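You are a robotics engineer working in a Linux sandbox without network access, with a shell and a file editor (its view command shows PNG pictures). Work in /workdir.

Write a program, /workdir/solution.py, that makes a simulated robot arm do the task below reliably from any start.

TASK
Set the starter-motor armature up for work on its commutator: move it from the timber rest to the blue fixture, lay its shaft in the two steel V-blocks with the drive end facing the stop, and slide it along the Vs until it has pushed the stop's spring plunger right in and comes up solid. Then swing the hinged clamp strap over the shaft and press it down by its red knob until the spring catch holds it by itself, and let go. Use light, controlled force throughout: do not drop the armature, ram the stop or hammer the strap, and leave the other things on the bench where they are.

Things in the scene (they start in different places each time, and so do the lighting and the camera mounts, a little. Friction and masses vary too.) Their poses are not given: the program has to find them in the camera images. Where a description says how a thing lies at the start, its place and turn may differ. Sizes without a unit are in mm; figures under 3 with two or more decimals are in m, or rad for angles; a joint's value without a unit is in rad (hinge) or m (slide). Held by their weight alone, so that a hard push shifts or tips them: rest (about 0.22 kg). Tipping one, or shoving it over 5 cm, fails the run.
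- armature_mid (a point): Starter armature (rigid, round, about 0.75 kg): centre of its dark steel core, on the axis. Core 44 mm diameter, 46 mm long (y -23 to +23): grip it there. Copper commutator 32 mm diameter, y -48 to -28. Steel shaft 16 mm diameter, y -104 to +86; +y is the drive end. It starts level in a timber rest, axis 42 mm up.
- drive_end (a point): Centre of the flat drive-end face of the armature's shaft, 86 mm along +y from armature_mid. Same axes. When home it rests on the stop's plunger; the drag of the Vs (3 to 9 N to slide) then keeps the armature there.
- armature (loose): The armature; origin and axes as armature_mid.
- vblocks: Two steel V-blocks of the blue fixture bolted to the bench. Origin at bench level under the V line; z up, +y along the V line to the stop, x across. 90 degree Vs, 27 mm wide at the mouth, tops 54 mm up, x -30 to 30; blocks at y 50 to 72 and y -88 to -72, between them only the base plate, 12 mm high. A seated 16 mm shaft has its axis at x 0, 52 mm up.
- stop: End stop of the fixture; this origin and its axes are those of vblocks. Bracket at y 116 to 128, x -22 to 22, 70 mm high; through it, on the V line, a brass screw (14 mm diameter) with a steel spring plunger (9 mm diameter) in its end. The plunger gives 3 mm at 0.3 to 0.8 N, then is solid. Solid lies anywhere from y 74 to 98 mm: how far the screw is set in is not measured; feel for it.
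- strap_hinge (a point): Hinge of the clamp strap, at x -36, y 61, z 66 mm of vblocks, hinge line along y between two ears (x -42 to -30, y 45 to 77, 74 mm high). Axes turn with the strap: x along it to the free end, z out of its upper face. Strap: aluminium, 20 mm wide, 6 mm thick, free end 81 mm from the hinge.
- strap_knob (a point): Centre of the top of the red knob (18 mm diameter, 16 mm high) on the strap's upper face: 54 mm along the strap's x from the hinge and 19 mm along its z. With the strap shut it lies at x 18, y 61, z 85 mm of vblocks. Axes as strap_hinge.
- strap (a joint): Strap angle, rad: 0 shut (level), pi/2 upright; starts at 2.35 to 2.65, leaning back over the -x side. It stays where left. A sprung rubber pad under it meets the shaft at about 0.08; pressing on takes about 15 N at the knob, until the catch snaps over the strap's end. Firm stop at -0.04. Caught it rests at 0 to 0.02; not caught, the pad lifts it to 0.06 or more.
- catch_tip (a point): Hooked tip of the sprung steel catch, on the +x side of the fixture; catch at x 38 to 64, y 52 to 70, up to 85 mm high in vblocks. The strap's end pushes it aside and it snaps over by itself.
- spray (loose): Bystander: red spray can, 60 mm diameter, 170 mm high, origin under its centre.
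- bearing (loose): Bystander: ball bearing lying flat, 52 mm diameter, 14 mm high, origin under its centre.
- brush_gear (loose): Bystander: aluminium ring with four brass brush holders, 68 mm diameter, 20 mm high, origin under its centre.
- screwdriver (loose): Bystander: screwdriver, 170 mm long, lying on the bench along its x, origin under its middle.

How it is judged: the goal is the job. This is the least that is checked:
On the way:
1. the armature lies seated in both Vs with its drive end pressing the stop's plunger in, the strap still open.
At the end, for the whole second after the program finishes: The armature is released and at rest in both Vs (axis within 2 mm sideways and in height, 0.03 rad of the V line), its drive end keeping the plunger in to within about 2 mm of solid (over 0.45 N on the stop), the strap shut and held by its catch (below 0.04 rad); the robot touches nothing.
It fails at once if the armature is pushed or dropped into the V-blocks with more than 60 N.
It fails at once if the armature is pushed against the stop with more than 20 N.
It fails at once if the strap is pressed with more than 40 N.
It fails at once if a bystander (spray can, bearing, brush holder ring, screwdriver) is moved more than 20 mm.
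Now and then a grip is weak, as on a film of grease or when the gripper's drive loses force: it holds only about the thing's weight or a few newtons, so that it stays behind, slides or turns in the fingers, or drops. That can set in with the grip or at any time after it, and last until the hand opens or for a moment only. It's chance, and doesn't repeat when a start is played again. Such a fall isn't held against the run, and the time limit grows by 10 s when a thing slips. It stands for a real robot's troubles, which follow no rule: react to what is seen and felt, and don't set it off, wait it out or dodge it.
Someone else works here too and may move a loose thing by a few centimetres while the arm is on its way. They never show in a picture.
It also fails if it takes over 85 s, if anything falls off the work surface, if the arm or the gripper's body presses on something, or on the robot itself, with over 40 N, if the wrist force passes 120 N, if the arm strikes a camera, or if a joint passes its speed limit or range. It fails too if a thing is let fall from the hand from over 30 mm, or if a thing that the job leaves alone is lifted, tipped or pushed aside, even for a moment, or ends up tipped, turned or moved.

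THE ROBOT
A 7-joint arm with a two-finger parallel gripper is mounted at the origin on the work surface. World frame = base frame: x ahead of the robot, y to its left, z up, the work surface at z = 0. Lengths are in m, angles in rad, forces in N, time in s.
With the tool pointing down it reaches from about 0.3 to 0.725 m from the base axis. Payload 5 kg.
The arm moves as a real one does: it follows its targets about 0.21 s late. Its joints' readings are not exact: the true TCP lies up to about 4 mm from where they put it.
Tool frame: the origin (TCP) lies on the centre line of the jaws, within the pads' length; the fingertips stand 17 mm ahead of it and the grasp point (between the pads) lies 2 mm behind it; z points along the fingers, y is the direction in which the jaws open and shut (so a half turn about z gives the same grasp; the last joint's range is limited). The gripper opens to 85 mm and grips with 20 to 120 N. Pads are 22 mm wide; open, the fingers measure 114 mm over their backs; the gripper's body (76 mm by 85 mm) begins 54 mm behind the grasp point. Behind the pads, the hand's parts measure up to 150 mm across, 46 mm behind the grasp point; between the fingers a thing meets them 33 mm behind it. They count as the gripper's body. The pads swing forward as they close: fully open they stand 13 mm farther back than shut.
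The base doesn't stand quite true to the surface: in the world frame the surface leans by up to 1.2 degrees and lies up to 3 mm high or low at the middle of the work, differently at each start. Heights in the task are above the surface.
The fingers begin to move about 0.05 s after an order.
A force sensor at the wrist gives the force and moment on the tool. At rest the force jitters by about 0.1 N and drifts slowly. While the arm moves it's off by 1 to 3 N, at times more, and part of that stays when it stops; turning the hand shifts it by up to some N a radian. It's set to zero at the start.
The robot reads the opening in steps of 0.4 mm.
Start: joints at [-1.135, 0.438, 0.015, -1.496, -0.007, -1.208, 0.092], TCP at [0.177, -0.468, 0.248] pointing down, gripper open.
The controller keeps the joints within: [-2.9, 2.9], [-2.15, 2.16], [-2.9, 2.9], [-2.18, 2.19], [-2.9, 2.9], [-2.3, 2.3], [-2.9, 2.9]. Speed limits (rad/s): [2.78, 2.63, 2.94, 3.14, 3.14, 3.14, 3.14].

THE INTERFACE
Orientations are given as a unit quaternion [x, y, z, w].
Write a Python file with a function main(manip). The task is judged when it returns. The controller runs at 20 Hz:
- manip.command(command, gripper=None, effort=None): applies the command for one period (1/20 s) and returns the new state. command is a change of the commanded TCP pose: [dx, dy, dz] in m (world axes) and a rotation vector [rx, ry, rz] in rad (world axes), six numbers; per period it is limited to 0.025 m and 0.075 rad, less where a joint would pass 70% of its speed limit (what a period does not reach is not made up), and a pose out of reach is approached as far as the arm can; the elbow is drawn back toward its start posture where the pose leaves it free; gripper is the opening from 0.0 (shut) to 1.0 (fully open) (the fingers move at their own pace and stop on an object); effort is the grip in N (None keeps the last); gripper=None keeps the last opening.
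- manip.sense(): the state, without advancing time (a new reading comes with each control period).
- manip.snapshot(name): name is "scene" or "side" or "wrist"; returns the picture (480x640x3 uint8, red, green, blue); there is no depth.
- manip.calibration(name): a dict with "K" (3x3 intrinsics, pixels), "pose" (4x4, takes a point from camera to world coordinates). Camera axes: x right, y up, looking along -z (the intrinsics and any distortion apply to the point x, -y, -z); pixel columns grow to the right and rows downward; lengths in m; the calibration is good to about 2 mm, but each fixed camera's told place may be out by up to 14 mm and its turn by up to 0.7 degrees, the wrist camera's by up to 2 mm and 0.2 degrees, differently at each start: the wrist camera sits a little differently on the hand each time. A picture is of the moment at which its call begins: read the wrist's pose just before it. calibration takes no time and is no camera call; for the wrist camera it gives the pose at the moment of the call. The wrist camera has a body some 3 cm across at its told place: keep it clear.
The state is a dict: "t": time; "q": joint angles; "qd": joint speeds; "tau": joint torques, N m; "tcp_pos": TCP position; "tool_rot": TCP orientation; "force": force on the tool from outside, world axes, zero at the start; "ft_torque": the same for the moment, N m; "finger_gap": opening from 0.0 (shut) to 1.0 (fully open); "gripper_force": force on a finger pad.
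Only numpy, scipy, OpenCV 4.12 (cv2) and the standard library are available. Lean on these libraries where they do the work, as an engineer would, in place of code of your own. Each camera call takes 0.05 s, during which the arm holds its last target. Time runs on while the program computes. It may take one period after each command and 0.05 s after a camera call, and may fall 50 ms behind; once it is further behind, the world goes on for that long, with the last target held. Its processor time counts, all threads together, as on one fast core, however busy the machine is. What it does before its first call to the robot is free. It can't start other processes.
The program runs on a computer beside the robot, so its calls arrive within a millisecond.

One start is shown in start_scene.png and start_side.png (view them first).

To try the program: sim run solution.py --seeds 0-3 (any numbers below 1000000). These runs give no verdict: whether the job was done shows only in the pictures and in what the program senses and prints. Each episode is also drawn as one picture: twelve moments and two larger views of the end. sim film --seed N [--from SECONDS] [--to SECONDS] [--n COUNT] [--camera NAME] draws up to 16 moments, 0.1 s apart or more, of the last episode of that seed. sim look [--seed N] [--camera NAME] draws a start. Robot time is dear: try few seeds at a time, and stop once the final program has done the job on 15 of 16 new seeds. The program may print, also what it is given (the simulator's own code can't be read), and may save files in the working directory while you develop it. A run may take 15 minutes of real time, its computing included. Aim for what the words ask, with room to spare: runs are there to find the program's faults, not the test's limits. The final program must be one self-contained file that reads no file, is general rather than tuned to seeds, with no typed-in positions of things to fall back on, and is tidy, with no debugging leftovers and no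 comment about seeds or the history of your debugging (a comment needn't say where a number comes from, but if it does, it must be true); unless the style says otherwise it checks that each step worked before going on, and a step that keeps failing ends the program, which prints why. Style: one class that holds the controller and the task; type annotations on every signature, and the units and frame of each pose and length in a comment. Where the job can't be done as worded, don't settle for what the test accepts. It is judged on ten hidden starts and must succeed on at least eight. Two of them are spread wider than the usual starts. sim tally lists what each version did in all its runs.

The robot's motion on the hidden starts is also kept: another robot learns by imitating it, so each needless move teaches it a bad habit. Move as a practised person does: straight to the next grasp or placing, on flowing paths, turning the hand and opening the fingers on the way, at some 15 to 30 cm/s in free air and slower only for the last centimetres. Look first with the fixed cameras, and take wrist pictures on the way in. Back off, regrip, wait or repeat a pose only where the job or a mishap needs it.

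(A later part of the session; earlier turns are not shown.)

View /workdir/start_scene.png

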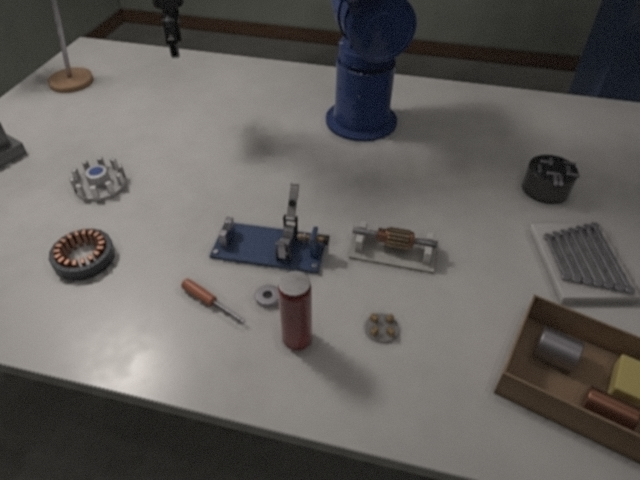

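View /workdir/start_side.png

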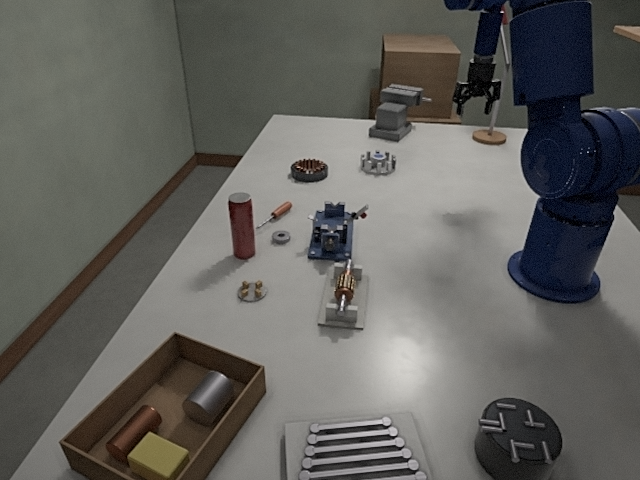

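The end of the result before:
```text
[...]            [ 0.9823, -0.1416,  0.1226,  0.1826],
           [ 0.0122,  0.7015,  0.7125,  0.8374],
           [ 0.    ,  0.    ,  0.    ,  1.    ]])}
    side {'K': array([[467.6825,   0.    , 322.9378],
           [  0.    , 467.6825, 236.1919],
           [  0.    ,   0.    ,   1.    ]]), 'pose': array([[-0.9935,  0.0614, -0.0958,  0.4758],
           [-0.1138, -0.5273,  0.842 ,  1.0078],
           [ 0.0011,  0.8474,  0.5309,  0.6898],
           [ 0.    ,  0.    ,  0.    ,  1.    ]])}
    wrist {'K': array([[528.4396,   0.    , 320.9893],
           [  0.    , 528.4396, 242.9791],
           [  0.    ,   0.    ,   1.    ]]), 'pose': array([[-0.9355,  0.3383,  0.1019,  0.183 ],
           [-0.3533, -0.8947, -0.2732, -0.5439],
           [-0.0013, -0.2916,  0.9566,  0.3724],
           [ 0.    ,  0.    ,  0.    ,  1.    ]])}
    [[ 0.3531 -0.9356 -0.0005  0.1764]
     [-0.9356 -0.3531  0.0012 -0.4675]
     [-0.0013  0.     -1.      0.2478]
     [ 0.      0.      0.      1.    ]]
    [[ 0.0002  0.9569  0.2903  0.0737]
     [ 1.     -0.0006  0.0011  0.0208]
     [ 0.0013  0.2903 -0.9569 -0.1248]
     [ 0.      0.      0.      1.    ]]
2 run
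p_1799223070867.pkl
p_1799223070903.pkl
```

```bash
cd /workdir; cat > o.py <<'E'
import pickle,glob,cv2,numpy as np
def proj(c,P):
    T=np.array(c['pose']);p=(P-T[:3,3])@T[:3,:3]*[1,-1,-1]
    return (p@c['K'].T)[...,:2]/p[...,2:]
rows=[]
for f in sorted(glob.glob('d/p_*')):
    o=pickle.load(open(f,'rb'));r=[]
    for n in('scene','side'):
        im,c=o[n]
        X,Y=np.meshgrid(np.arange(.25,.85,.001),np.arange(-.45,.45,.001),indexing='ij')
        uv=proj(c,np.stack([X,Y,0*X+.012],-1)).astype('f')
        r.append(cv2.remap(im,uv[...,0],uv[...,1],cv2.INTER_CUBIC)[...,::-1])
    rows.append(np.hstack(r))
cv2.imwrite('m.png',np.vstack(rows))
E
python3 o.py
```

View /workdir/m.png

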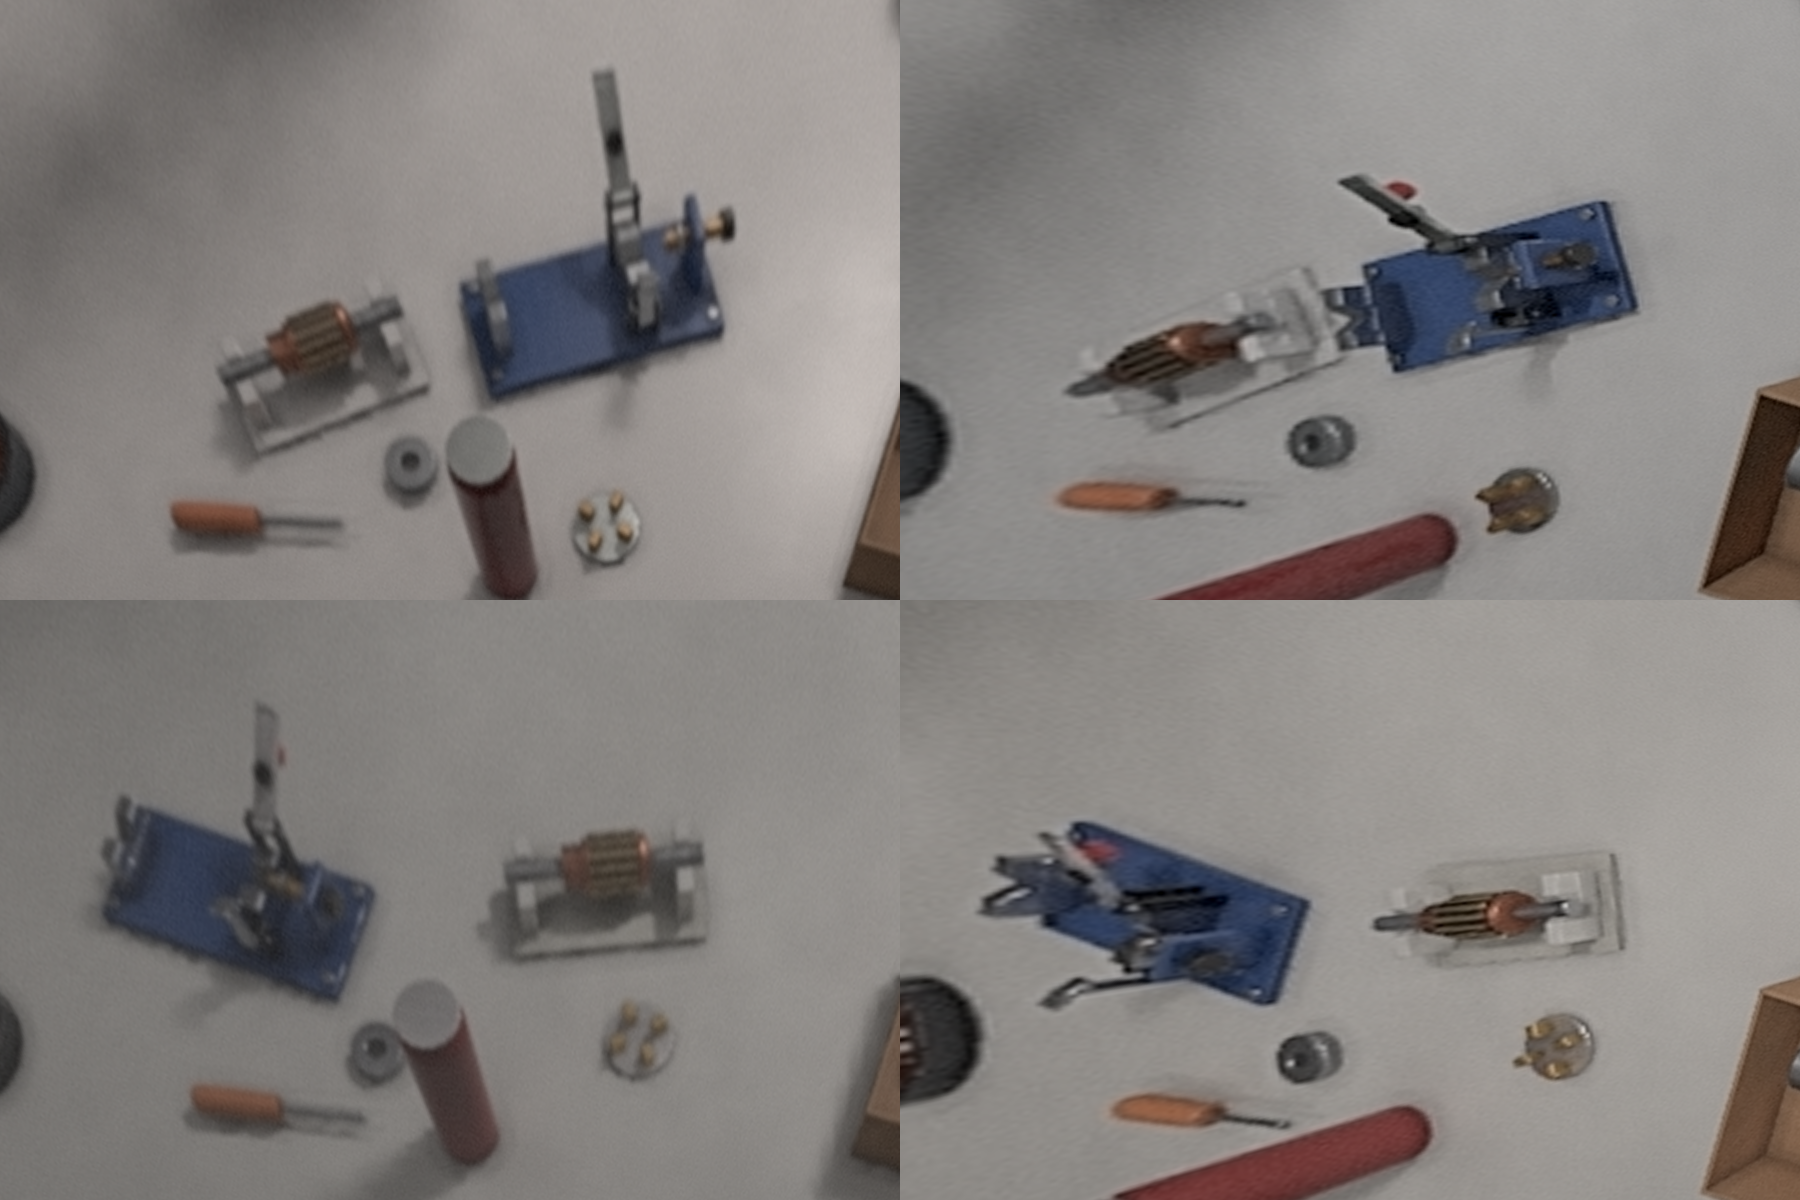

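```bash
cd /workdir; cat > probe2.py <<'E'
import numpy as np, cv2, pickle, time
from scipy.spatial.transform import Rotation as R
np.set_printoptions(precision=4,suppress=True,linewidth=150)
def down(yaw): return R.from_euler('z',yaw)*R.from_euler('x',np.pi)
def main(m):
    s=m.sense(); P=[s['tcp_pos'].copy(),R.from_quat(s['tool_rot'])]
    log=[];shots=[]
    def go(p,r,T,g=None,hold=10):
        p0,r0=P;n=int(T*20);rv=(r*r0.inv()).as_rotvec();a0=0
        for i in range(1,n+hold+1):
            u=min(i/n,1);a=u*u*(3-2*u)
            s=m.command(np.r_[(np.array(p)-p0)*(a-a0),rv*(a-a0)],g);a0=a
            log.append((s,p0+(np.array(p)-p0)*a,(R.from_rotvec(rv*a)*r0).as_quat()))
        P[:]=np.array(p),r
    def shot(n='wrist'):
        c=m.calibration(n);s=m.sense();shots.append((n,m.snapshot(n),c,s))
    shot('scene');shot('side')
    F=np.array([.548,-.215]);fy=np.pi/2-.35; A=np.array([.54,.158]);ay=np.pi/2+.04
    d=lambda a:np.array([np.cos(a),np.sin(a)])
    go([*F,.3],down(fy-np.pi),2.5);shot()
    go([*F,.22],down(fy-np.pi),1);shot()
    go([*(F+.06*d(fy)),.2],down(fy-np.pi),1);shot()
    go([*F,.14],down(fy-np.pi),1);shot()
    go([*F,.25],down(fy-np.pi),1)
    go([*A,.25],down(ay-np.pi),2);shot()
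    go([*A,.17],down(ay-np.pi),1);shot()
    go([*A,.10],down(ay-np.pi),1);shot()
    go([*A,.25],down(ay-np.pi),1)
    go([*A,.25],down(0),2,hold=0);shot()
    go([*A,.25],down(ay),2);shot()
    go([*A,.12],down(ay),1);shot()
    go([*A,.25],down(ay),1)
    go([*F,.25],down(fy),2);shot()
    go([*F,.16],down(fy),1);shot()
    go([*F,.25],down(fy),1)
    go([F[0]-.08,F[1]+.05,.2],down(0),2,g=0);shot()
    pickle.dump((log,shots),open('d/q0.pkl','wb'))
E
sim run probe2.py --seeds 0; python3 -c "
import pickle,cv2,numpy as np
l,s=pickle.load(open('d/q0.pkl','rb'))
im=[x[1][...,::-1] for x in s[2:]];im+=[im[0]*0]*3
cv2.imwrite('m.png',np.vstack([np.hstack(im[i:i+3]) for i in (0,3,6,9)]))
print(len(s))
np.set_printoptions(precision=4,suppress=True,linewidth=170)
for st,p,q in l[:70:3]+l[70::15]: print(round(st['t'],2),st['tcp_pos'],(st['tcp_pos']-p)*1e3,st['force'],st['ft_torque'],st['q'][6].round(2))
"
```

View /workdir/m.png

```text
seed 0: ran (33.55 s)
  peaks (forces smoothed over 0.04 s; joint_speed as a share of its limit): {'wrist_N': 1.27, 'joint_speed': 0.36}
seed 0 drawn, picture: /workdir/pics/film_3_0.png
1 run
15
0.15 [ 0.1764 -0.4675  0.2478] [-0.4407 -0.3007 -0.0616] [-0.0095  0.0424 -0.0716] [-0.0051  0.014   0.0001] 0.09
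0.3 [ 0.1765 -0.4674  0.2478] [-6.7234 -4.5787 -0.951 ] [-0.4645 -0.078   0.0307] [-0.0025  0.0336  0.0139] 0.09
0.45 [ 0.1815 -0.4655  0.2479] [-14.7657 -11.5379  -2.6733] [-0.2987 -0.1275  0.1069] [-0.0147  0.0401  0.0131] 0.12
0.6 [ 0.195  -0.4588  0.2503] [-20.0905 -17.6394  -2.8882] [-0.8996 -0.2474 -0.1404] [0.0042 0.0195 0.0035] 0.17
0.75 [ 0.2133 -0.4477  0.2531] [-25.4614 -22.5907  -3.4558] [-1.3762 -0.8495  0.4308] [0.0049 0.0205 0.0038] 0.24
0.9 [ 0.2351 -0.4336  0.2563] [-31.133  -27.1816  -4.0665] [-0.8975 -0.7111 -0.4177] [ 0.0052  0.0277 -0.004 ] 0.33
1.05 [ 0.2609 -0.4157  0.2599] [-35.7103 -29.9329  -4.7215] [-0.0259 -0.0118  0.4219] [0.0178 0.0035 0.0092] 0.45
1.2 [ 0.2873 -0.3938  0.2621] [-41.6297 -29.9836  -7.0678] [ 0.764   0.8891 -0.6093] [0.0111 0.0178 0.0038] 0.58
1.35 [ 0.3166 -0.3729  0.2671] [-45.5911 -31.6582  -6.803 ] [-0.5678  0.785  -1.6284] [ 0.0048  0.0311 -0.0165] 0.72
1.5 [ 0.3504 -0.3508  0.2754] [-45.1009 -32.155   -3.1566] [0.6215 0.7671 0.0885] [-0.0074 -0.0035 -0.0187] 0.86
1.65 [ 0.384  -0.3283  0.2814] [-43.8197 -31.6144  -1.7032] [0.5438 0.5046 1.1486] [0.0057 0.0082 0.0032] 1.0
1.8 [ 0.4164 -0.3062  0.2856] [-41.7764 -30.2133  -1.7552] [-0.3461  0.4437 -0.4146] [-0.0064 -0.0123 -0.0119] 1.14
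1.95 [ 0.4474 -0.2852  0.29  ] [-38.2912 -27.832   -1.2375] [ 1.7598 -0.2708 -0.5433] [ 0.0084 -0.0109  0.0111] 1.27
2.1 [ 0.4758 -0.2657  0.2941] [-33.5254 -24.4943  -0.5009] [ 0.3783 -0.0786  0.7687] [-0.0218 -0.0159 -0.0019] 1.38
2.25 [ 0.5007 -0.2487  0.2975] [-27.5067 -20.2222   0.2745] [ 1.1354 -0.2367  0.7176] [-0.0213 -0.0262  0.0123] 1.48
2.4 [ 0.521  -0.2346  0.3002] [-20.2067 -15.0226   1.1309] [ 0.7665 -0.3154 -0.5627] [ 0.0084 -0.0169  0.0038] 1.56
2.55 [ 0.5359 -0.2242  0.302 ] [-11.6371  -8.9363   2.0772] [ 0.671  -0.157  -0.0177] [-0.0026 -0.0231  0.0004] 1.62
2.7 [ 0.5442 -0.2183  0.3023] [-3.8344 -3.2783  2.3292] [ 0.7308  0.1429 -0.3625] [ 0.0089 -0.028  -0.013 ] 1.65
2.85 [ 0.5468 -0.2162  0.301 ] [-1.1982 -1.2093  1.0006] [ 0.6179 -0.6134 -0.0216] [-0.0106 -0.0173  0.0162] 1.66
3.0 [ 0.5474 -0.2159  0.3009] [-0.6008 -0.8573  0.9039] [ 0.4896 -0.6861  0.0128] [-0.0286 -0.0247 -0.0073] 1.67
3.2 [ 0.5481 -0.2151  0.3008] [ 0.0506 -0.0891  1.418 ] [ 0.5448 -0.5165 -0.1054] [ 0.0022 -0.0253  0.0033] 1.67
3.35 [ 0.5482 -0.2148  0.3005] [0.2491 0.1876 8.7943] [ 0.5616 -0.5505  0.0754] [-0.0118 -0.013   0.0124] 1.67
3.5 [ 0.5495 -0.2148  0.296 ] [ 1.4818  0.1579 18.5635] [ 1.1646 -0.187   0.0957] [ 0.0018 -0.0353  0.0083] 1.67
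3.65 [ 0.5493 -0.2138  0.2816] [ 1.2844  1.2296 21.6332] [ 0.2742 -0.2098 -0.3704] [ 0.0202 -0.0321  0.0026] 1.67
3.7 [ 0.5493 -0.2139  0.2762] [ 1.2761  1.1084 22.2054] [ 0.6727 -0.4449  0.2866] [ 0.0108 -0.0321  0.0038] 1.67
4.45 [ 0.5483 -0.2154  0.2215] [ 0.2596 -0.3745  1.4917] [ 0.6878 -0.2014 -0.2323] [ 0.0007 -0.0318  0.0093] 1.67
5.25 [ 0.5539 -0.1986  0.2142] [ -5.9367 -16.0036   5.6988] [ 0.6158 -1.4703  0.2968] [-0.0312 -0.0062  0.0045] 1.7
6.0 [ 0.5684 -0.1596  0.2007] [-0.149  -0.9911  0.7427] [ 0.8253 -0.314   0.0848] [-0.0261 -0.0271  0.0165] 1.77
6.8 [ 0.5647 -0.1714  0.1817] [ 7.9395 19.6247 16.1961] [ 0.5572 -0.2746 -0.1327] [ 0.0215 -0.0406 -0.0143] 1.74
7.55 [ 0.5485 -0.2147  0.1413] [0.4867 0.3079 1.255 ] [ 0.8389 -0.2512  0.0816] [-0.0285 -0.0353  0.0092] 1.67
8.35 [ 0.5455 -0.2186  0.1709] [ -2.5123  -3.5883 -32.2785] [-0.0382 -1.4058  0.5119] [-0.0101 -0.0349 -0.0117] 1.67
9.1 [ 0.5478 -0.2152  0.2487] [-0.1857 -0.1851 -1.2603] [ 0.4086 -0.4043 -0.1053] [-0.0166 -0.032   0.0136] 1.67
9.85 [ 0.5463 -0.1835  0.251 ] [ -0.1837 -37.605    0.9637] [ 0.3689 -0.6977  0.4078] [-0.0303 -0.0227  0.007 ] 1.69
10.6 [0.5433 0.0008 0.2517] [  1.0439 -52.0756   1.7282] [ 0.9959 -0.7084  0.0115] [ 0.0008 -0.0364  0.002 ] 1.84
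11.35 [0.5402 0.1499 0.2509] [ 0.1578 -8.1332  0.8691] [-0.0141  0.1037  0.0097] [ 0.0182 -0.0085  0.0242] 1.97
12.15 [0.54   0.1575 0.2483] [-0.0032 -0.5261 15.5515] [ 0.4311 -0.332   0.3736] [0.0093 0.0105 0.0057] 1.97
12.9 [0.5397 0.1575 0.1765] [-0.3227 -0.4661  6.4979] [ 0.2087 -0.0369 -0.5064] [ 0.0016 -0.0071 -0.0011] 1.96
13.7 [0.5412 0.1581 0.1676] [ 1.2229  0.128  12.7028] [ 0.4694 -0.0669  0.3827] [-0.0138 -0.0236  0.0227] 1.95
14.45 [0.5397 0.1575 0.1056] [-0.3435 -0.4575  5.6171] [ 0.2836  0.061  -0.4545] [-0.0036  0.0127  0.0022] 1.95
15.25 [0.5367 0.1567 0.1018] [ -3.3365  -1.3271 -30.5857] [ 0.069   0.158  -1.2645] [-0.0073  0.0108 -0.0032] 1.94
16.0 [0.5406 0.1571 0.2368] [  0.6192  -0.8929 -13.2354] [ 0.2363 -0.0237  1.0369] [ 0.002  -0.0021  0.0081] 1.94
16.75 [0.5402 0.158  0.2505] [0.1698 0.024  0.5344] [0.1235 0.0225 0.0305] [-0.0118 -0.0018  0.0047] 1.91
17.5 [0.541  0.1601 0.2527] [0.979  2.137  2.6529] [-0.2667  0.4845 -0.1774] [-0.0191  0.0268 -0.0045] 1.37
18.25 [0.5401 0.1597 0.2528] [0.135  1.6781 2.7722] [-1.6979 -0.8254 -0.4363] [-0.0112  0.028   0.011 ] 0.65
19.05 [0.5397 0.1568 0.2519] [-0.3355 -1.1534  1.8518] [-1.3004 -0.8588  0.1827] [-0.0158  0.032   0.0184] 0.34
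19.8 [0.539  0.1569 0.2501] [-1.0481 -1.0968  0.1373] [-1.7051 -1.1231 -0.1088] [-0.0381  0.0314  0.0177] -0.41
20.55 [0.5393 0.1571 0.2502] [-0.7392 -0.8815  0.1597] [-0.8141 -2.0607 -0.0289] [-0.0581  0.0337  0.0198] -1.04
21.35 [0.5433 0.1589 0.246 ] [ 3.2629  0.8743 24.0399] [-0.4775 -1.8742  1.1228] [-0.0672  0.0276  0.0223] -1.11
22.1 [0.5409 0.1576 0.131 ] [ 0.8544 -0.3572 11.0253] [-0.4643 -2.5145  0.3107] [-0.0632  0.014   0.0156] -1.12
22.9 [0.54   0.1582 0.1232] [ -0.0325   0.1829 -24.84  ] [-0.7174 -1.3971 -0.5388] [-0.0661  0.0106  0.019 ] -1.14
23.65 [0.542  0.1558 0.2389] [  1.9792  -2.1803 -11.0826] [-1.1427 -2.0308  0.0416] [-0.0796  0.0388  0.0208] -1.17
24.4 [0.5398 0.1549 0.2506] [-0.6412 19.6021  0.6082] [-0.9064 -1.306  -0.35  ] [-0.0507  0.0453  0.0259] -1.19
25.15 [0.5428 0.0101 0.2516] [-1.4816 52.558   1.6118] [-1.4452 -2.6523  0.3724] [-0.0554  0.0109  0.0144] -1.33
25.9 [ 0.5468 -0.1776  0.2545] [-0.9907 26.9536  4.4717] [-0.9961 -1.7024 -0.4072] [-0.0646  0.0285  0.0132] -1.48
26.7 [ 0.5484 -0.2149  0.2503] [0.3518 0.0866 0.9956] [-1.1711 -1.4831 -0.0512] [-0.045   0.0665  0.0055] -1.5
27.45 [ 0.549  -0.2134  0.191 ] [ 0.9702  1.5662 21.6495] [-0.8857 -1.5989  0.6702] [-0.0458  0.0322  0.0237] -1.49
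28.25 [ 0.547  -0.2174  0.1609] [-1.0237 -2.4431  0.2751] [-1.1591 -1.6487 -0.0512] [-0.0557  0.0413  0.0166] -1.49
29.0 [ 0.549  -0.2147  0.2197] [  1.014    0.2648 -20.9562] [-0.2627 -1.7409  0.8729] [-0.0604  0.0329  0.0292] -1.48
29.75 [ 0.548  -0.2153  0.2501] [ 0.107  -0.3497  0.1653] [-0.9725 -1.3896 -0.0811] [-0.0476  0.0304 -0.0048] -1.48
30.5 [ 0.5303 -0.2053  0.2405] [10.4747 -7.9432  8.061 ] [-0.963  -1.2268 -0.1345] [-0.0349  0.0465  0.0307] -1.22
31.25 [ 0.4881 -0.1786  0.2141] [ 9.804  -7.104   7.5974] [-0.7289 -0.3047 -0.6956] [-0.0082  0.0501  0.0095] -0.63
32.0 [ 0.4678 -0.1661  0.2012] [-0.1983 -1.1108  1.2414] [-1.019  -0.4092  0.0247] [-0.0038  0.0451  0.0101] -0.33
```

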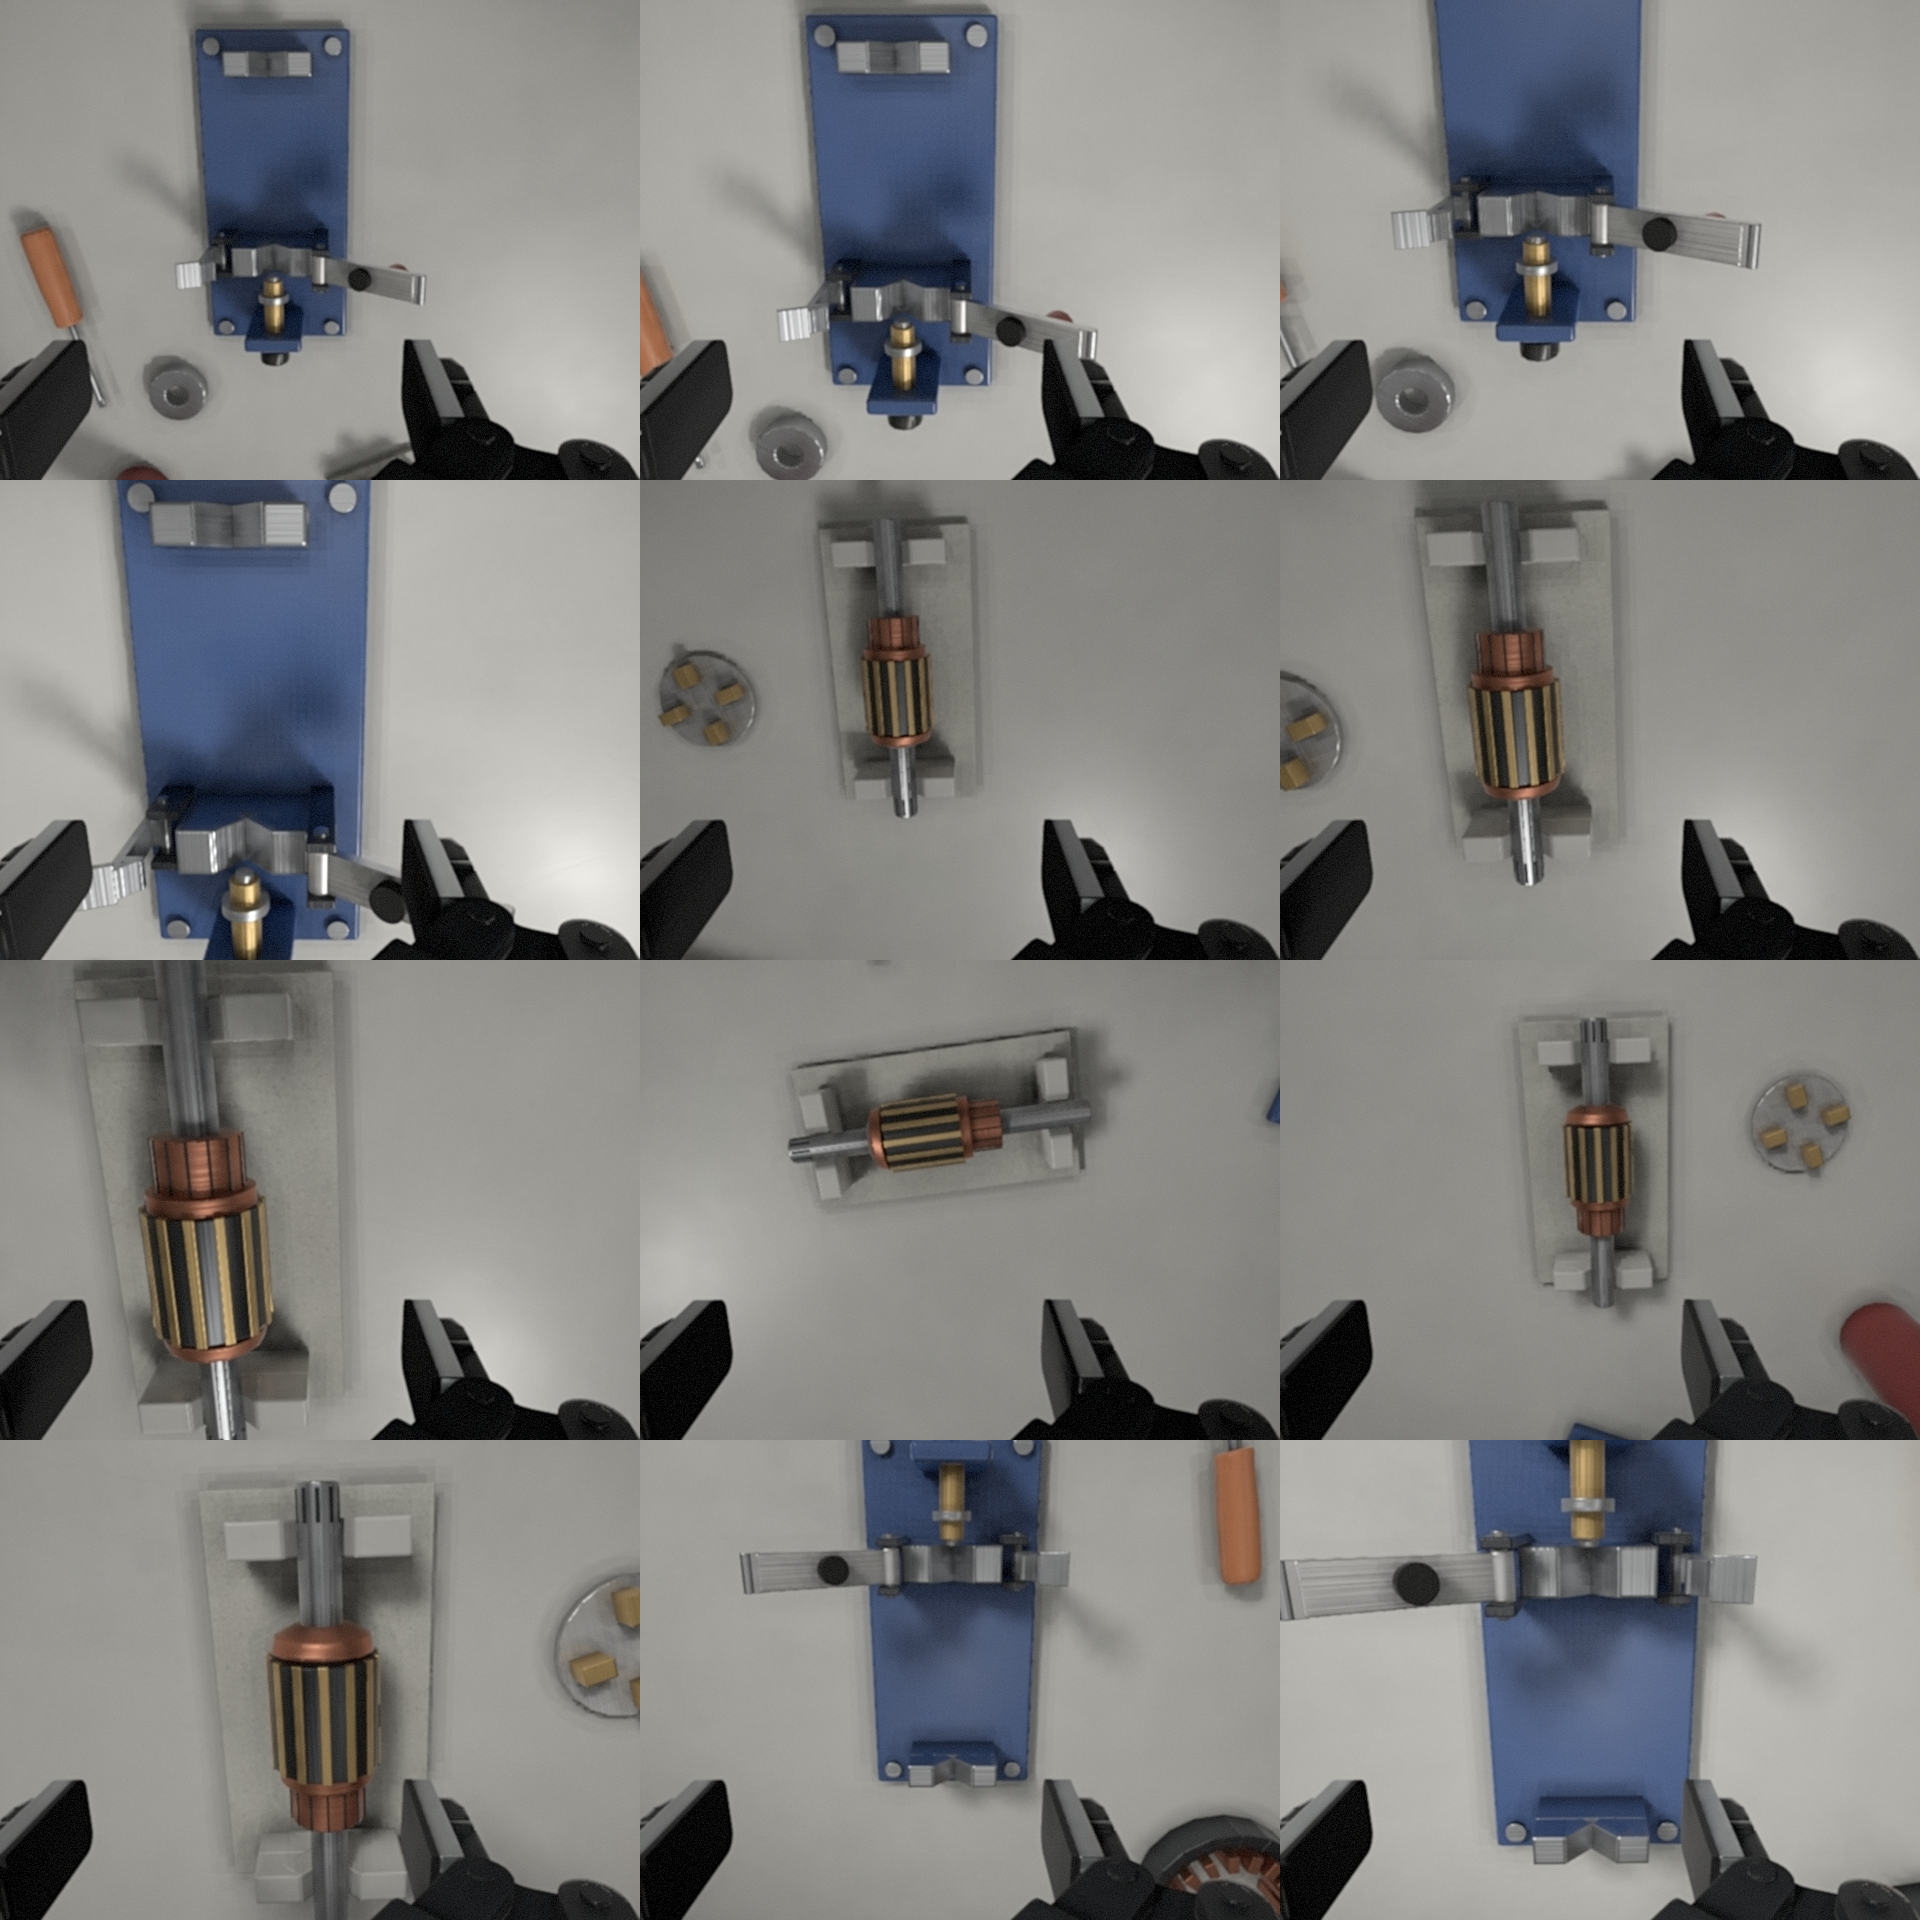

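```bash
cd /workdir; python3 -c "
import pickle,cv2,numpy as np
l,s=pickle.load(open('d/q0.pkl','rb'))
im=[x[1][...,::-1] for x in s[2:]]
z=lambda i,x0,x1:cv2.resize(im[i][:,x0:x1],None,fx=2.5,fy=2.5,interpolation=cv2.INTER_CUBIC)
cv2.imwrite('m.png',np.hstack([z(1,120,480),z(11,100,500)]))
cv2.imwrite('m2.png',np.hstack([z(5,120,360),z(6,100,330),z(9,200,440)]))
cv2.imwrite('m3.png',cv2.resize(im[12],None,fx=1.5,fy=1.5))
"
```

View /workdir/m.png

View /workdir/m2.png

View /workdir/m3.png

View /workdir/pics/film_3_0.png

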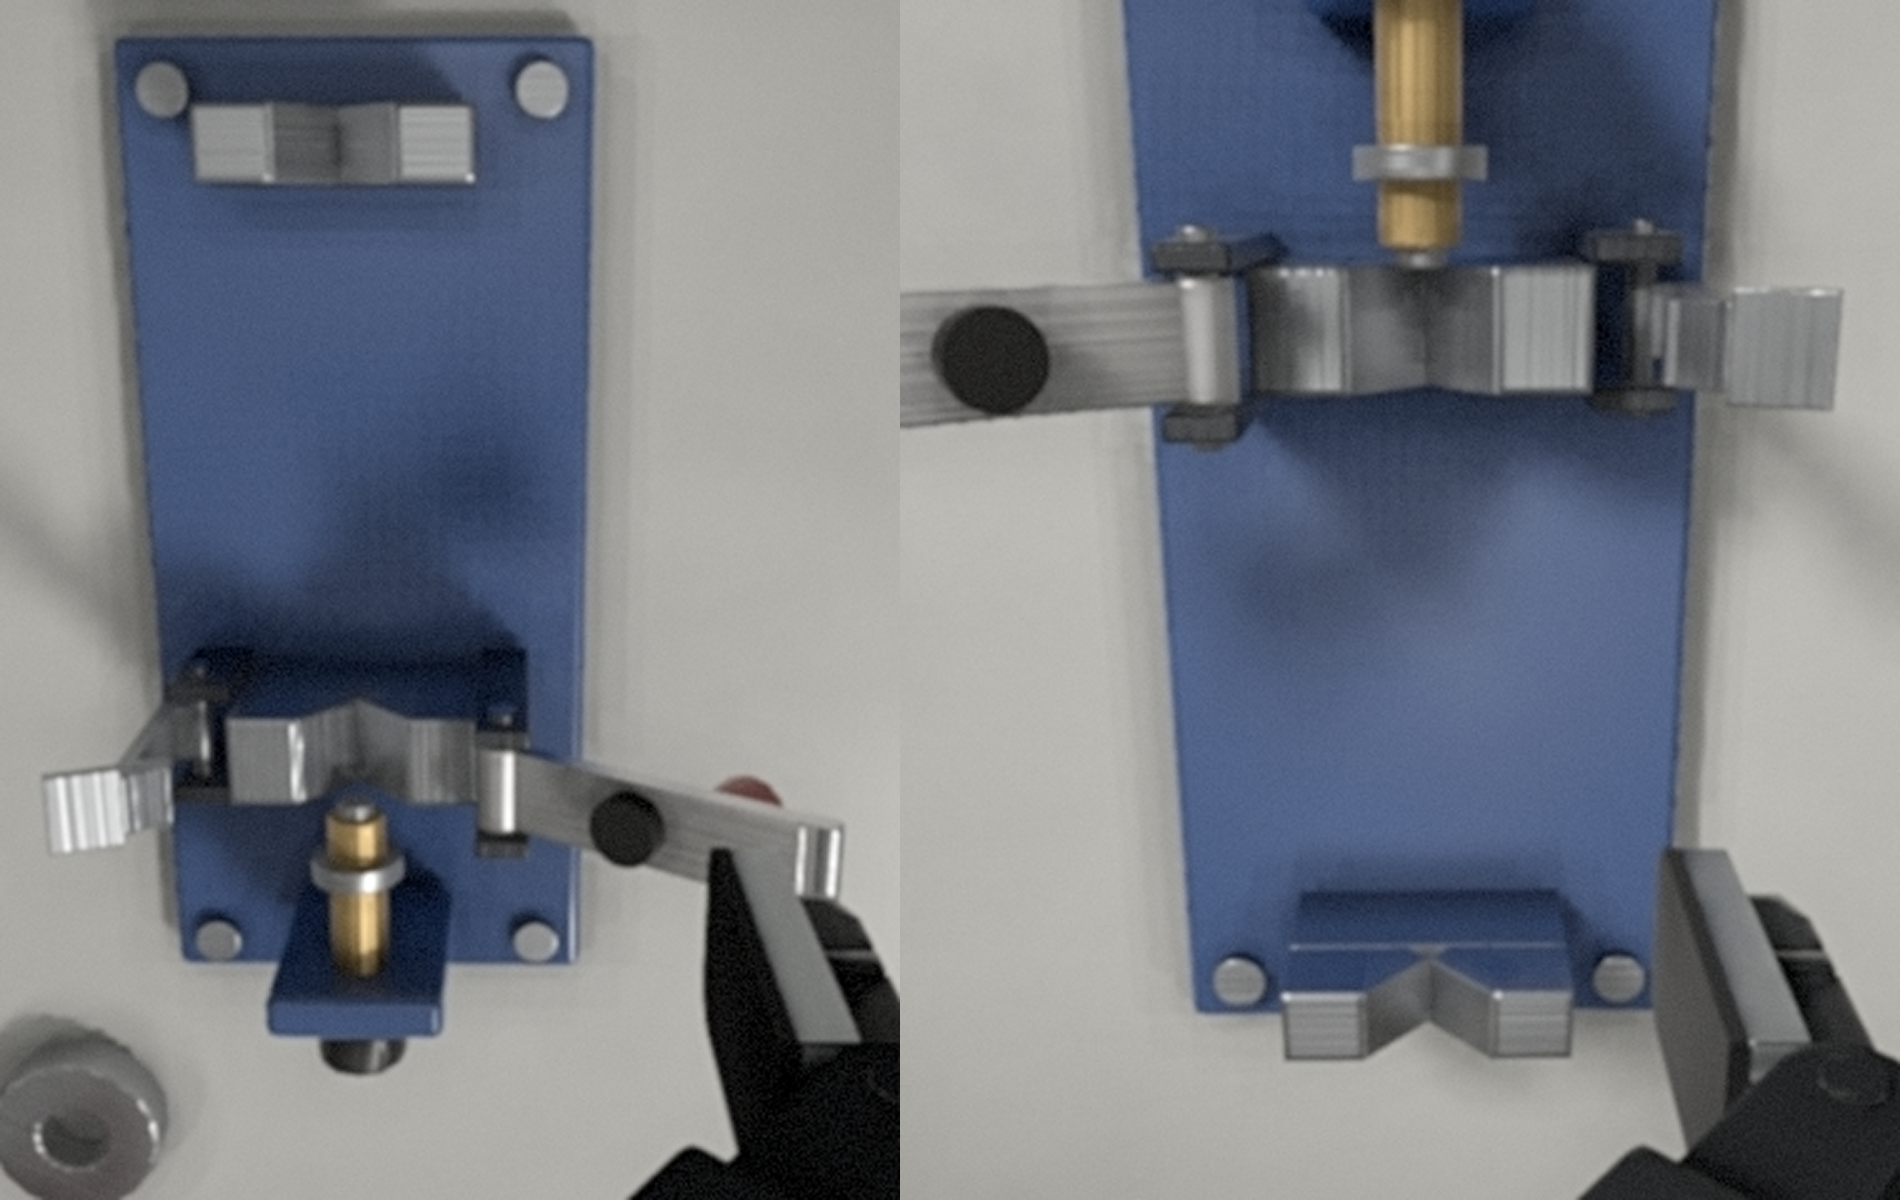

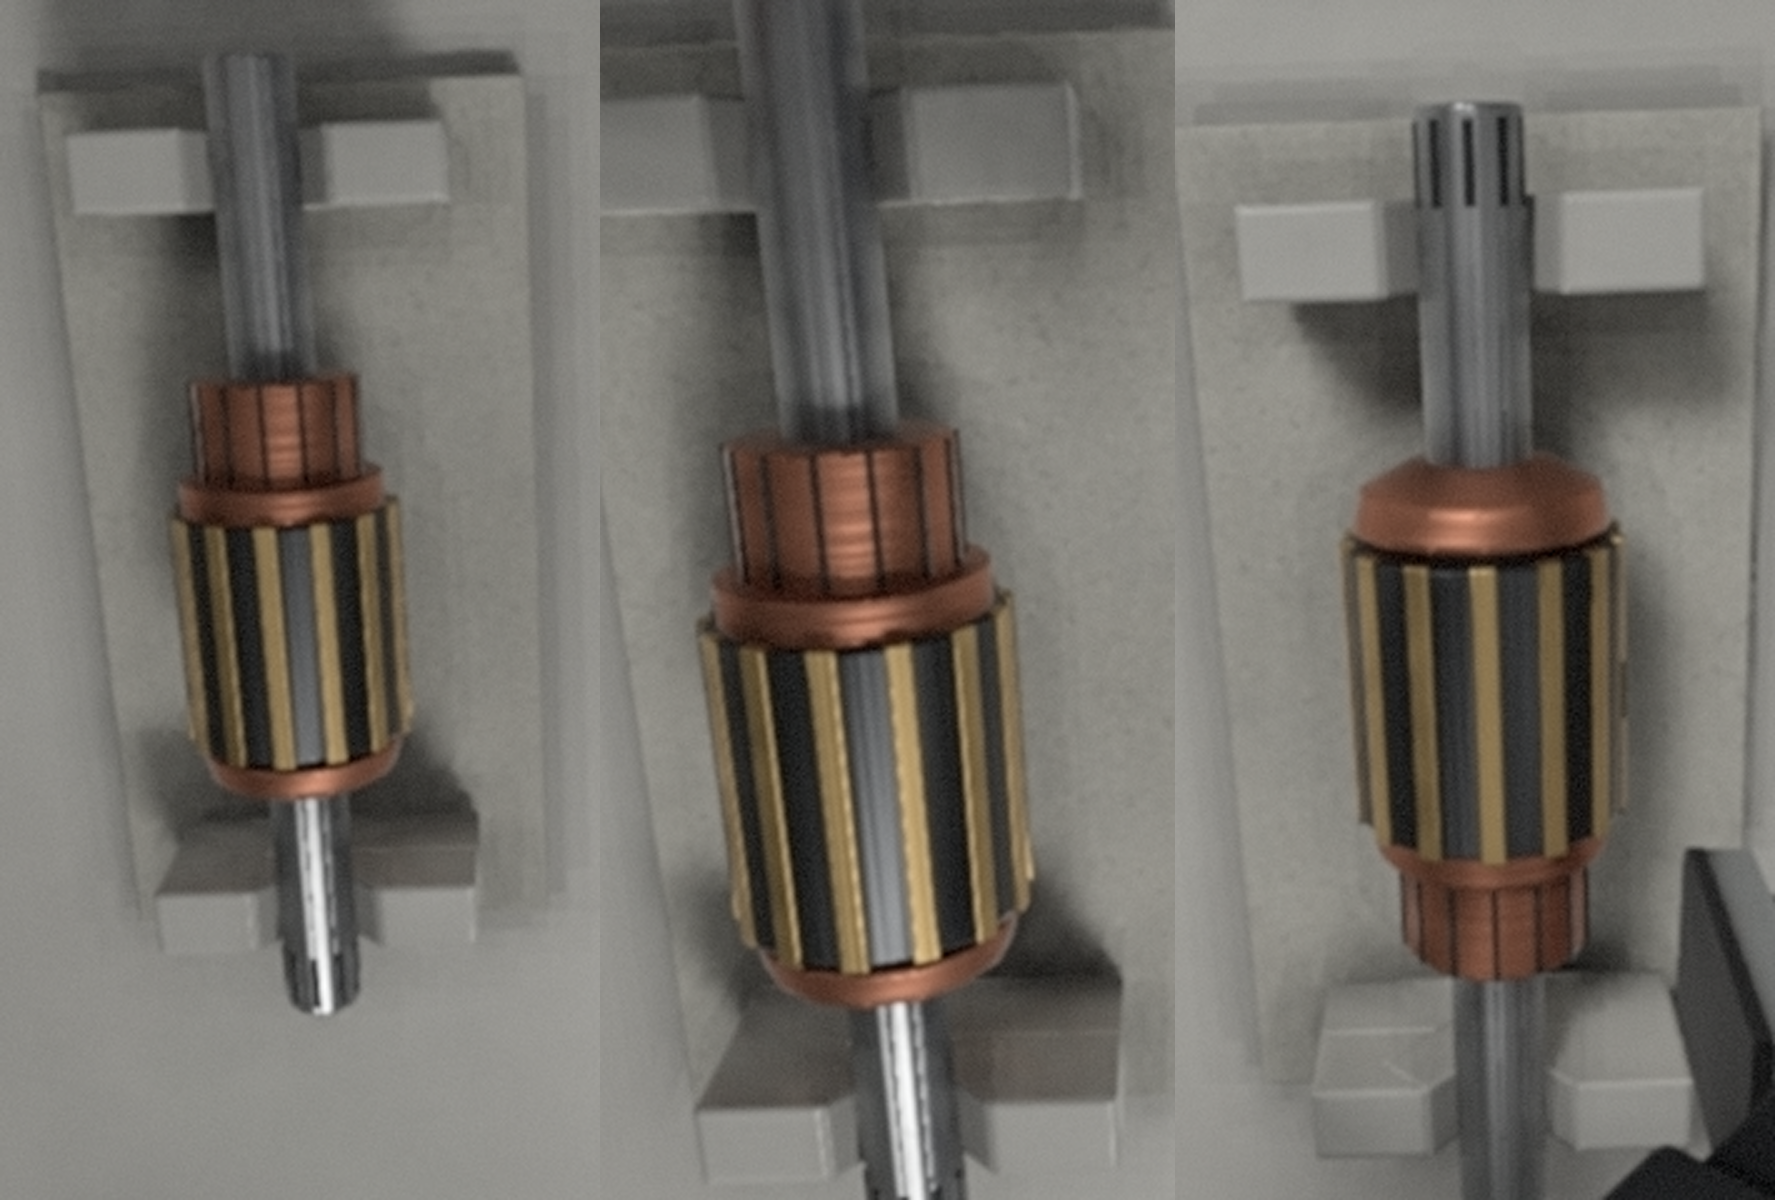

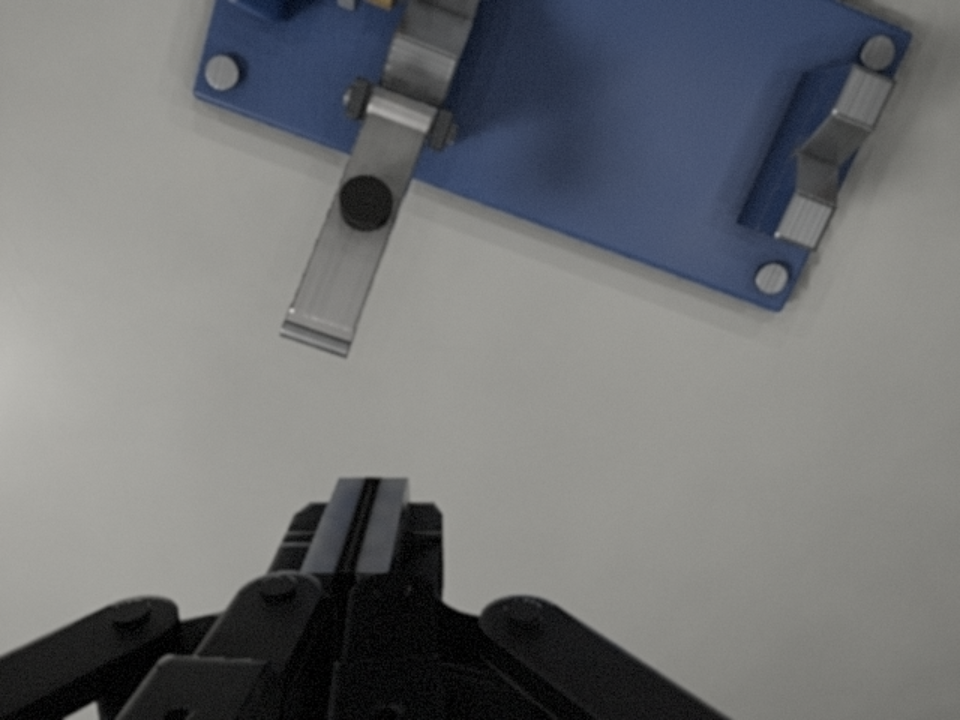

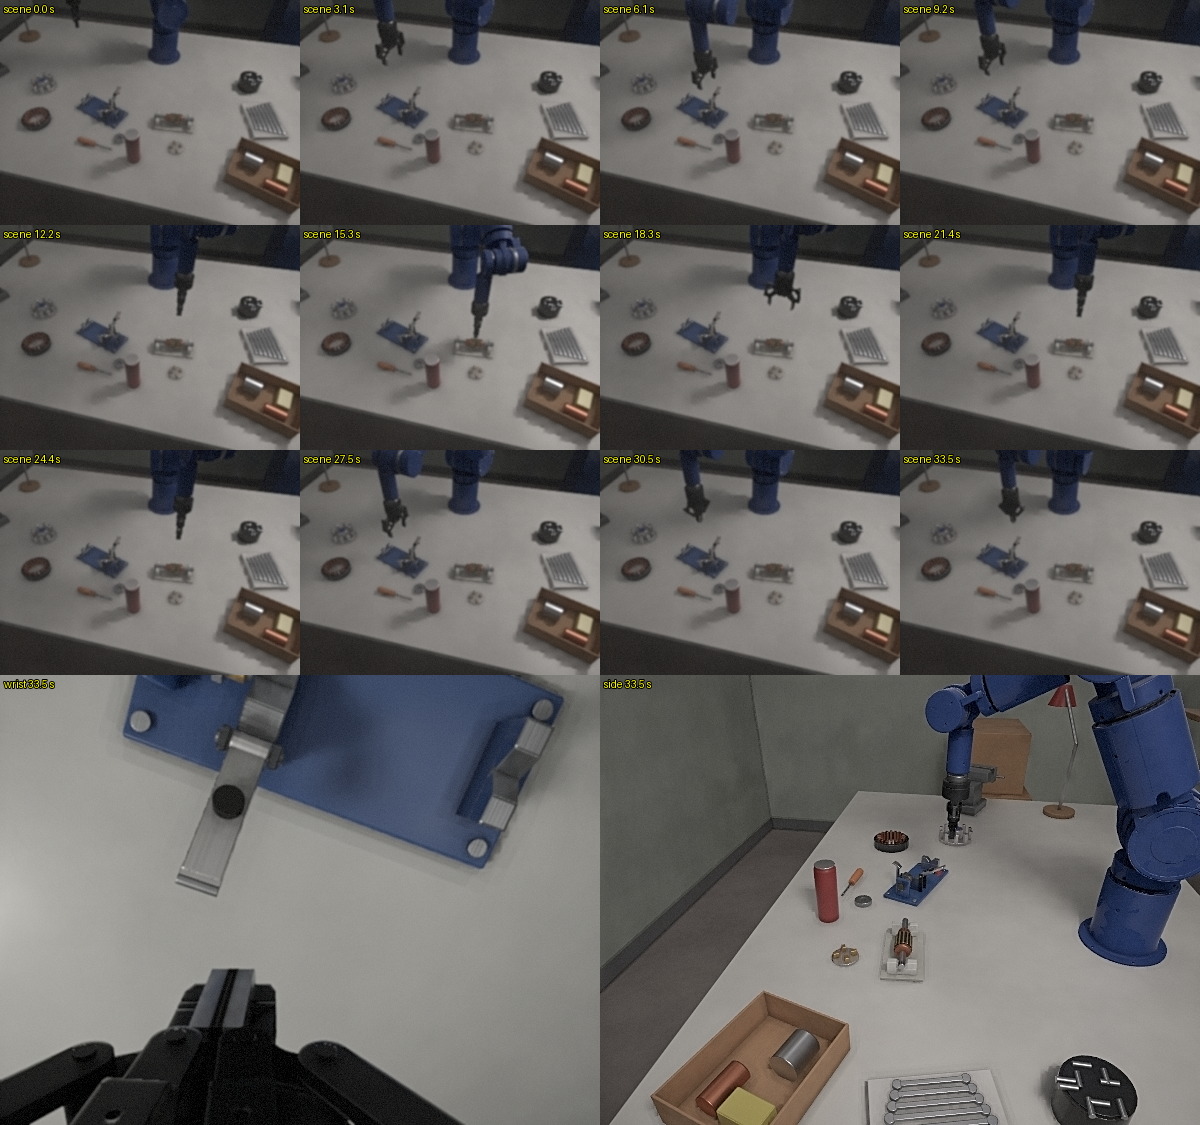

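```bash
cd /workdir; cat > meas.py <<'E'
import pickle,cv2,numpy as np
from scipy.optimize import least_squares
from scipy.spatial.transform import Rotation as R
np.set_printoptions(precision=2,suppress=True,linewidth=170)
l,s=pickle.load(open('d/q0.pkl','rb'));s=s[2:]
def proj(c,P):
    T=np.array(c['pose']);p=(P-T[:3,3])@T[:3,:3]*[1,-1,-1]
    return (p@c['K'].T)[...,:2]/p[...,2:]
u1=lambda p:(np.array(p)+.5)/2.5-.5+[120,0]
u2=lambda p:(np.array(p)-[900,0]+.5)/2.5-.5+[100,0]
u3=lambda p:(np.array(p)+.5)/1.5-.5
def obs(g):
    px,y0,y1,bx,b0,b1,bz=g
    return [(1,u1,[((30,-88,54),(192,105)),((30,-72,54),(195,182)),((-30,-88,54),(472,104)),((-30,-72,54),(475,182)),((30,50,54),(229,717)),((30,72,54),(232,803)),((-30,72,54),(477,803)),
     ((px,y0,12),(116,38)),((-px,y0,12),(594,37)),((px,y1,12),(182,963)),((-px,y1,12),(579,963)),((bx,b0,bz),(161,87)),((-bx,b0,bz),(541,88)),((bx,b1,bz),(218,940)),((-bx,b1,bz),(536,941)),((22,128,70),(270,1035)),((-22,128,70),(441,1035))]),
     (11,u2,[((30,72,54),(1594,266)),((30,50,54),(1591,391)),((-30,50,54),(1253,393)),((-30,-72,54),(1284,993)),((-30,-88,54),(1286,1059)),((30,-72,54),(1572,990)),((30,-88,54),(1570,1056)),((-px,y0,12),(1195,1012)),((-bx,b0,bz),(1239,982)),((bx,b0,bz),(1618,979))]),
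     (12,u3,[((-px,y1,12),(194,94)),((-px,y0,12),(781,310)),((px,y0,12),(912,34)),((-bx,b1,bz),(222,72)),((-bx,b0,bz),(771,278)),((bx,b0,bz),(878,52)),((-30,-88,54),(815,249)),((-30,-72,54),(776,235)),((30,-88,54),(894,80))])]
def res(x):
    r=[]
    for k,(i,u,o) in enumerate(obs(x[:7])):
        q=x[7+6*k:13+6*k]
        P=R.from_rotvec(q[3:]).apply(np.array([a for a,b in o])/1e3)+q[:3]
        r.append((proj(s[i][2],P)-u([b for a,b in o])).ravel())
    return np.concatenate(r)
o=least_squares(res,np.r_[50,-100,135,42,-92,128,15,[.548,-.22,0,0,0,-.35]*3])
print(o.x[:7],o.x[7:].reshape(3,6)*1e3,o.fun.std())
# armature
def ua(p,x0,off): return (np.array(p)-[off,0]+.5)/2.5-.5+[x0,0]
from itertools import count
def ao(g):
    yr,rr,yd,rd,yc,rc=g
    return [(5,120,0,[((-104,8),(248,53)),((-48,16),(274,383)),((-23,22),(292,528)),((23,22),(306,768)),((86,7.5),(323,1015))]),
     (9,200,1175,[((86,7.5),(1467,101)),((23,22),(1484,568)),((-23,22),(1493,862)),((-48,16),(1496,980))])]
for i,x0,off,o in ao([0]*6):
    def r(x):
        a=np.array([np.cos(x[3])*np.cos(x[4]),np.sin(x[3])*np.cos(x[4]),np.sin(x[4])]);c=s[i][2]['pose'][:3,3]-x[:3];w=c-a*(c@a);w/=np.linalg.norm(w)
        return np.r_[(proj(s[i][2],np.array([x[:3]+a*y/1e3+w*r/1e3 for (y,r),_ in o]))-ua([b for a,b in o],x0,off)).ravel(),x[4]*100]
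    f=least_squares(r,[.54,.16,.042,1.6,0]);print(f.x*1e3,f.fun)
E
python3 meas.py; for s in $(seq 8 31); do sim look --seed $s; sim look --seed $s --camera side; done | tail -2
```

```text
[  57.04 -106.03  142.51   45.39  -94.7   133.19   16.01] [[ 560.56 -226.6    -5.29   10.02    4.53 -349.88]
 [ 558.25 -229.29   -3.93   12.27   10.36 -350.67]
 [ 557.18 -229.46   -6.93   29.51   11.8  -350.08]] 0.6325152031009625
[ 561.08  163.05   43.79 1641.47    6.87] [ 0.59 -0.62  0.67  0.76 -1.99  0.5  -0.12 -0.44  0.86 -0.23  0.69]
[ 560.68  159.99   42.47 1644.39    3.29] [ 0.2   0.06 -0.39  0.07 -0.11 -0.73  0.3   0.63  0.33]
picture: /workdir/pics/look_56.png
picture: /workdir/pics/look_57.png
```

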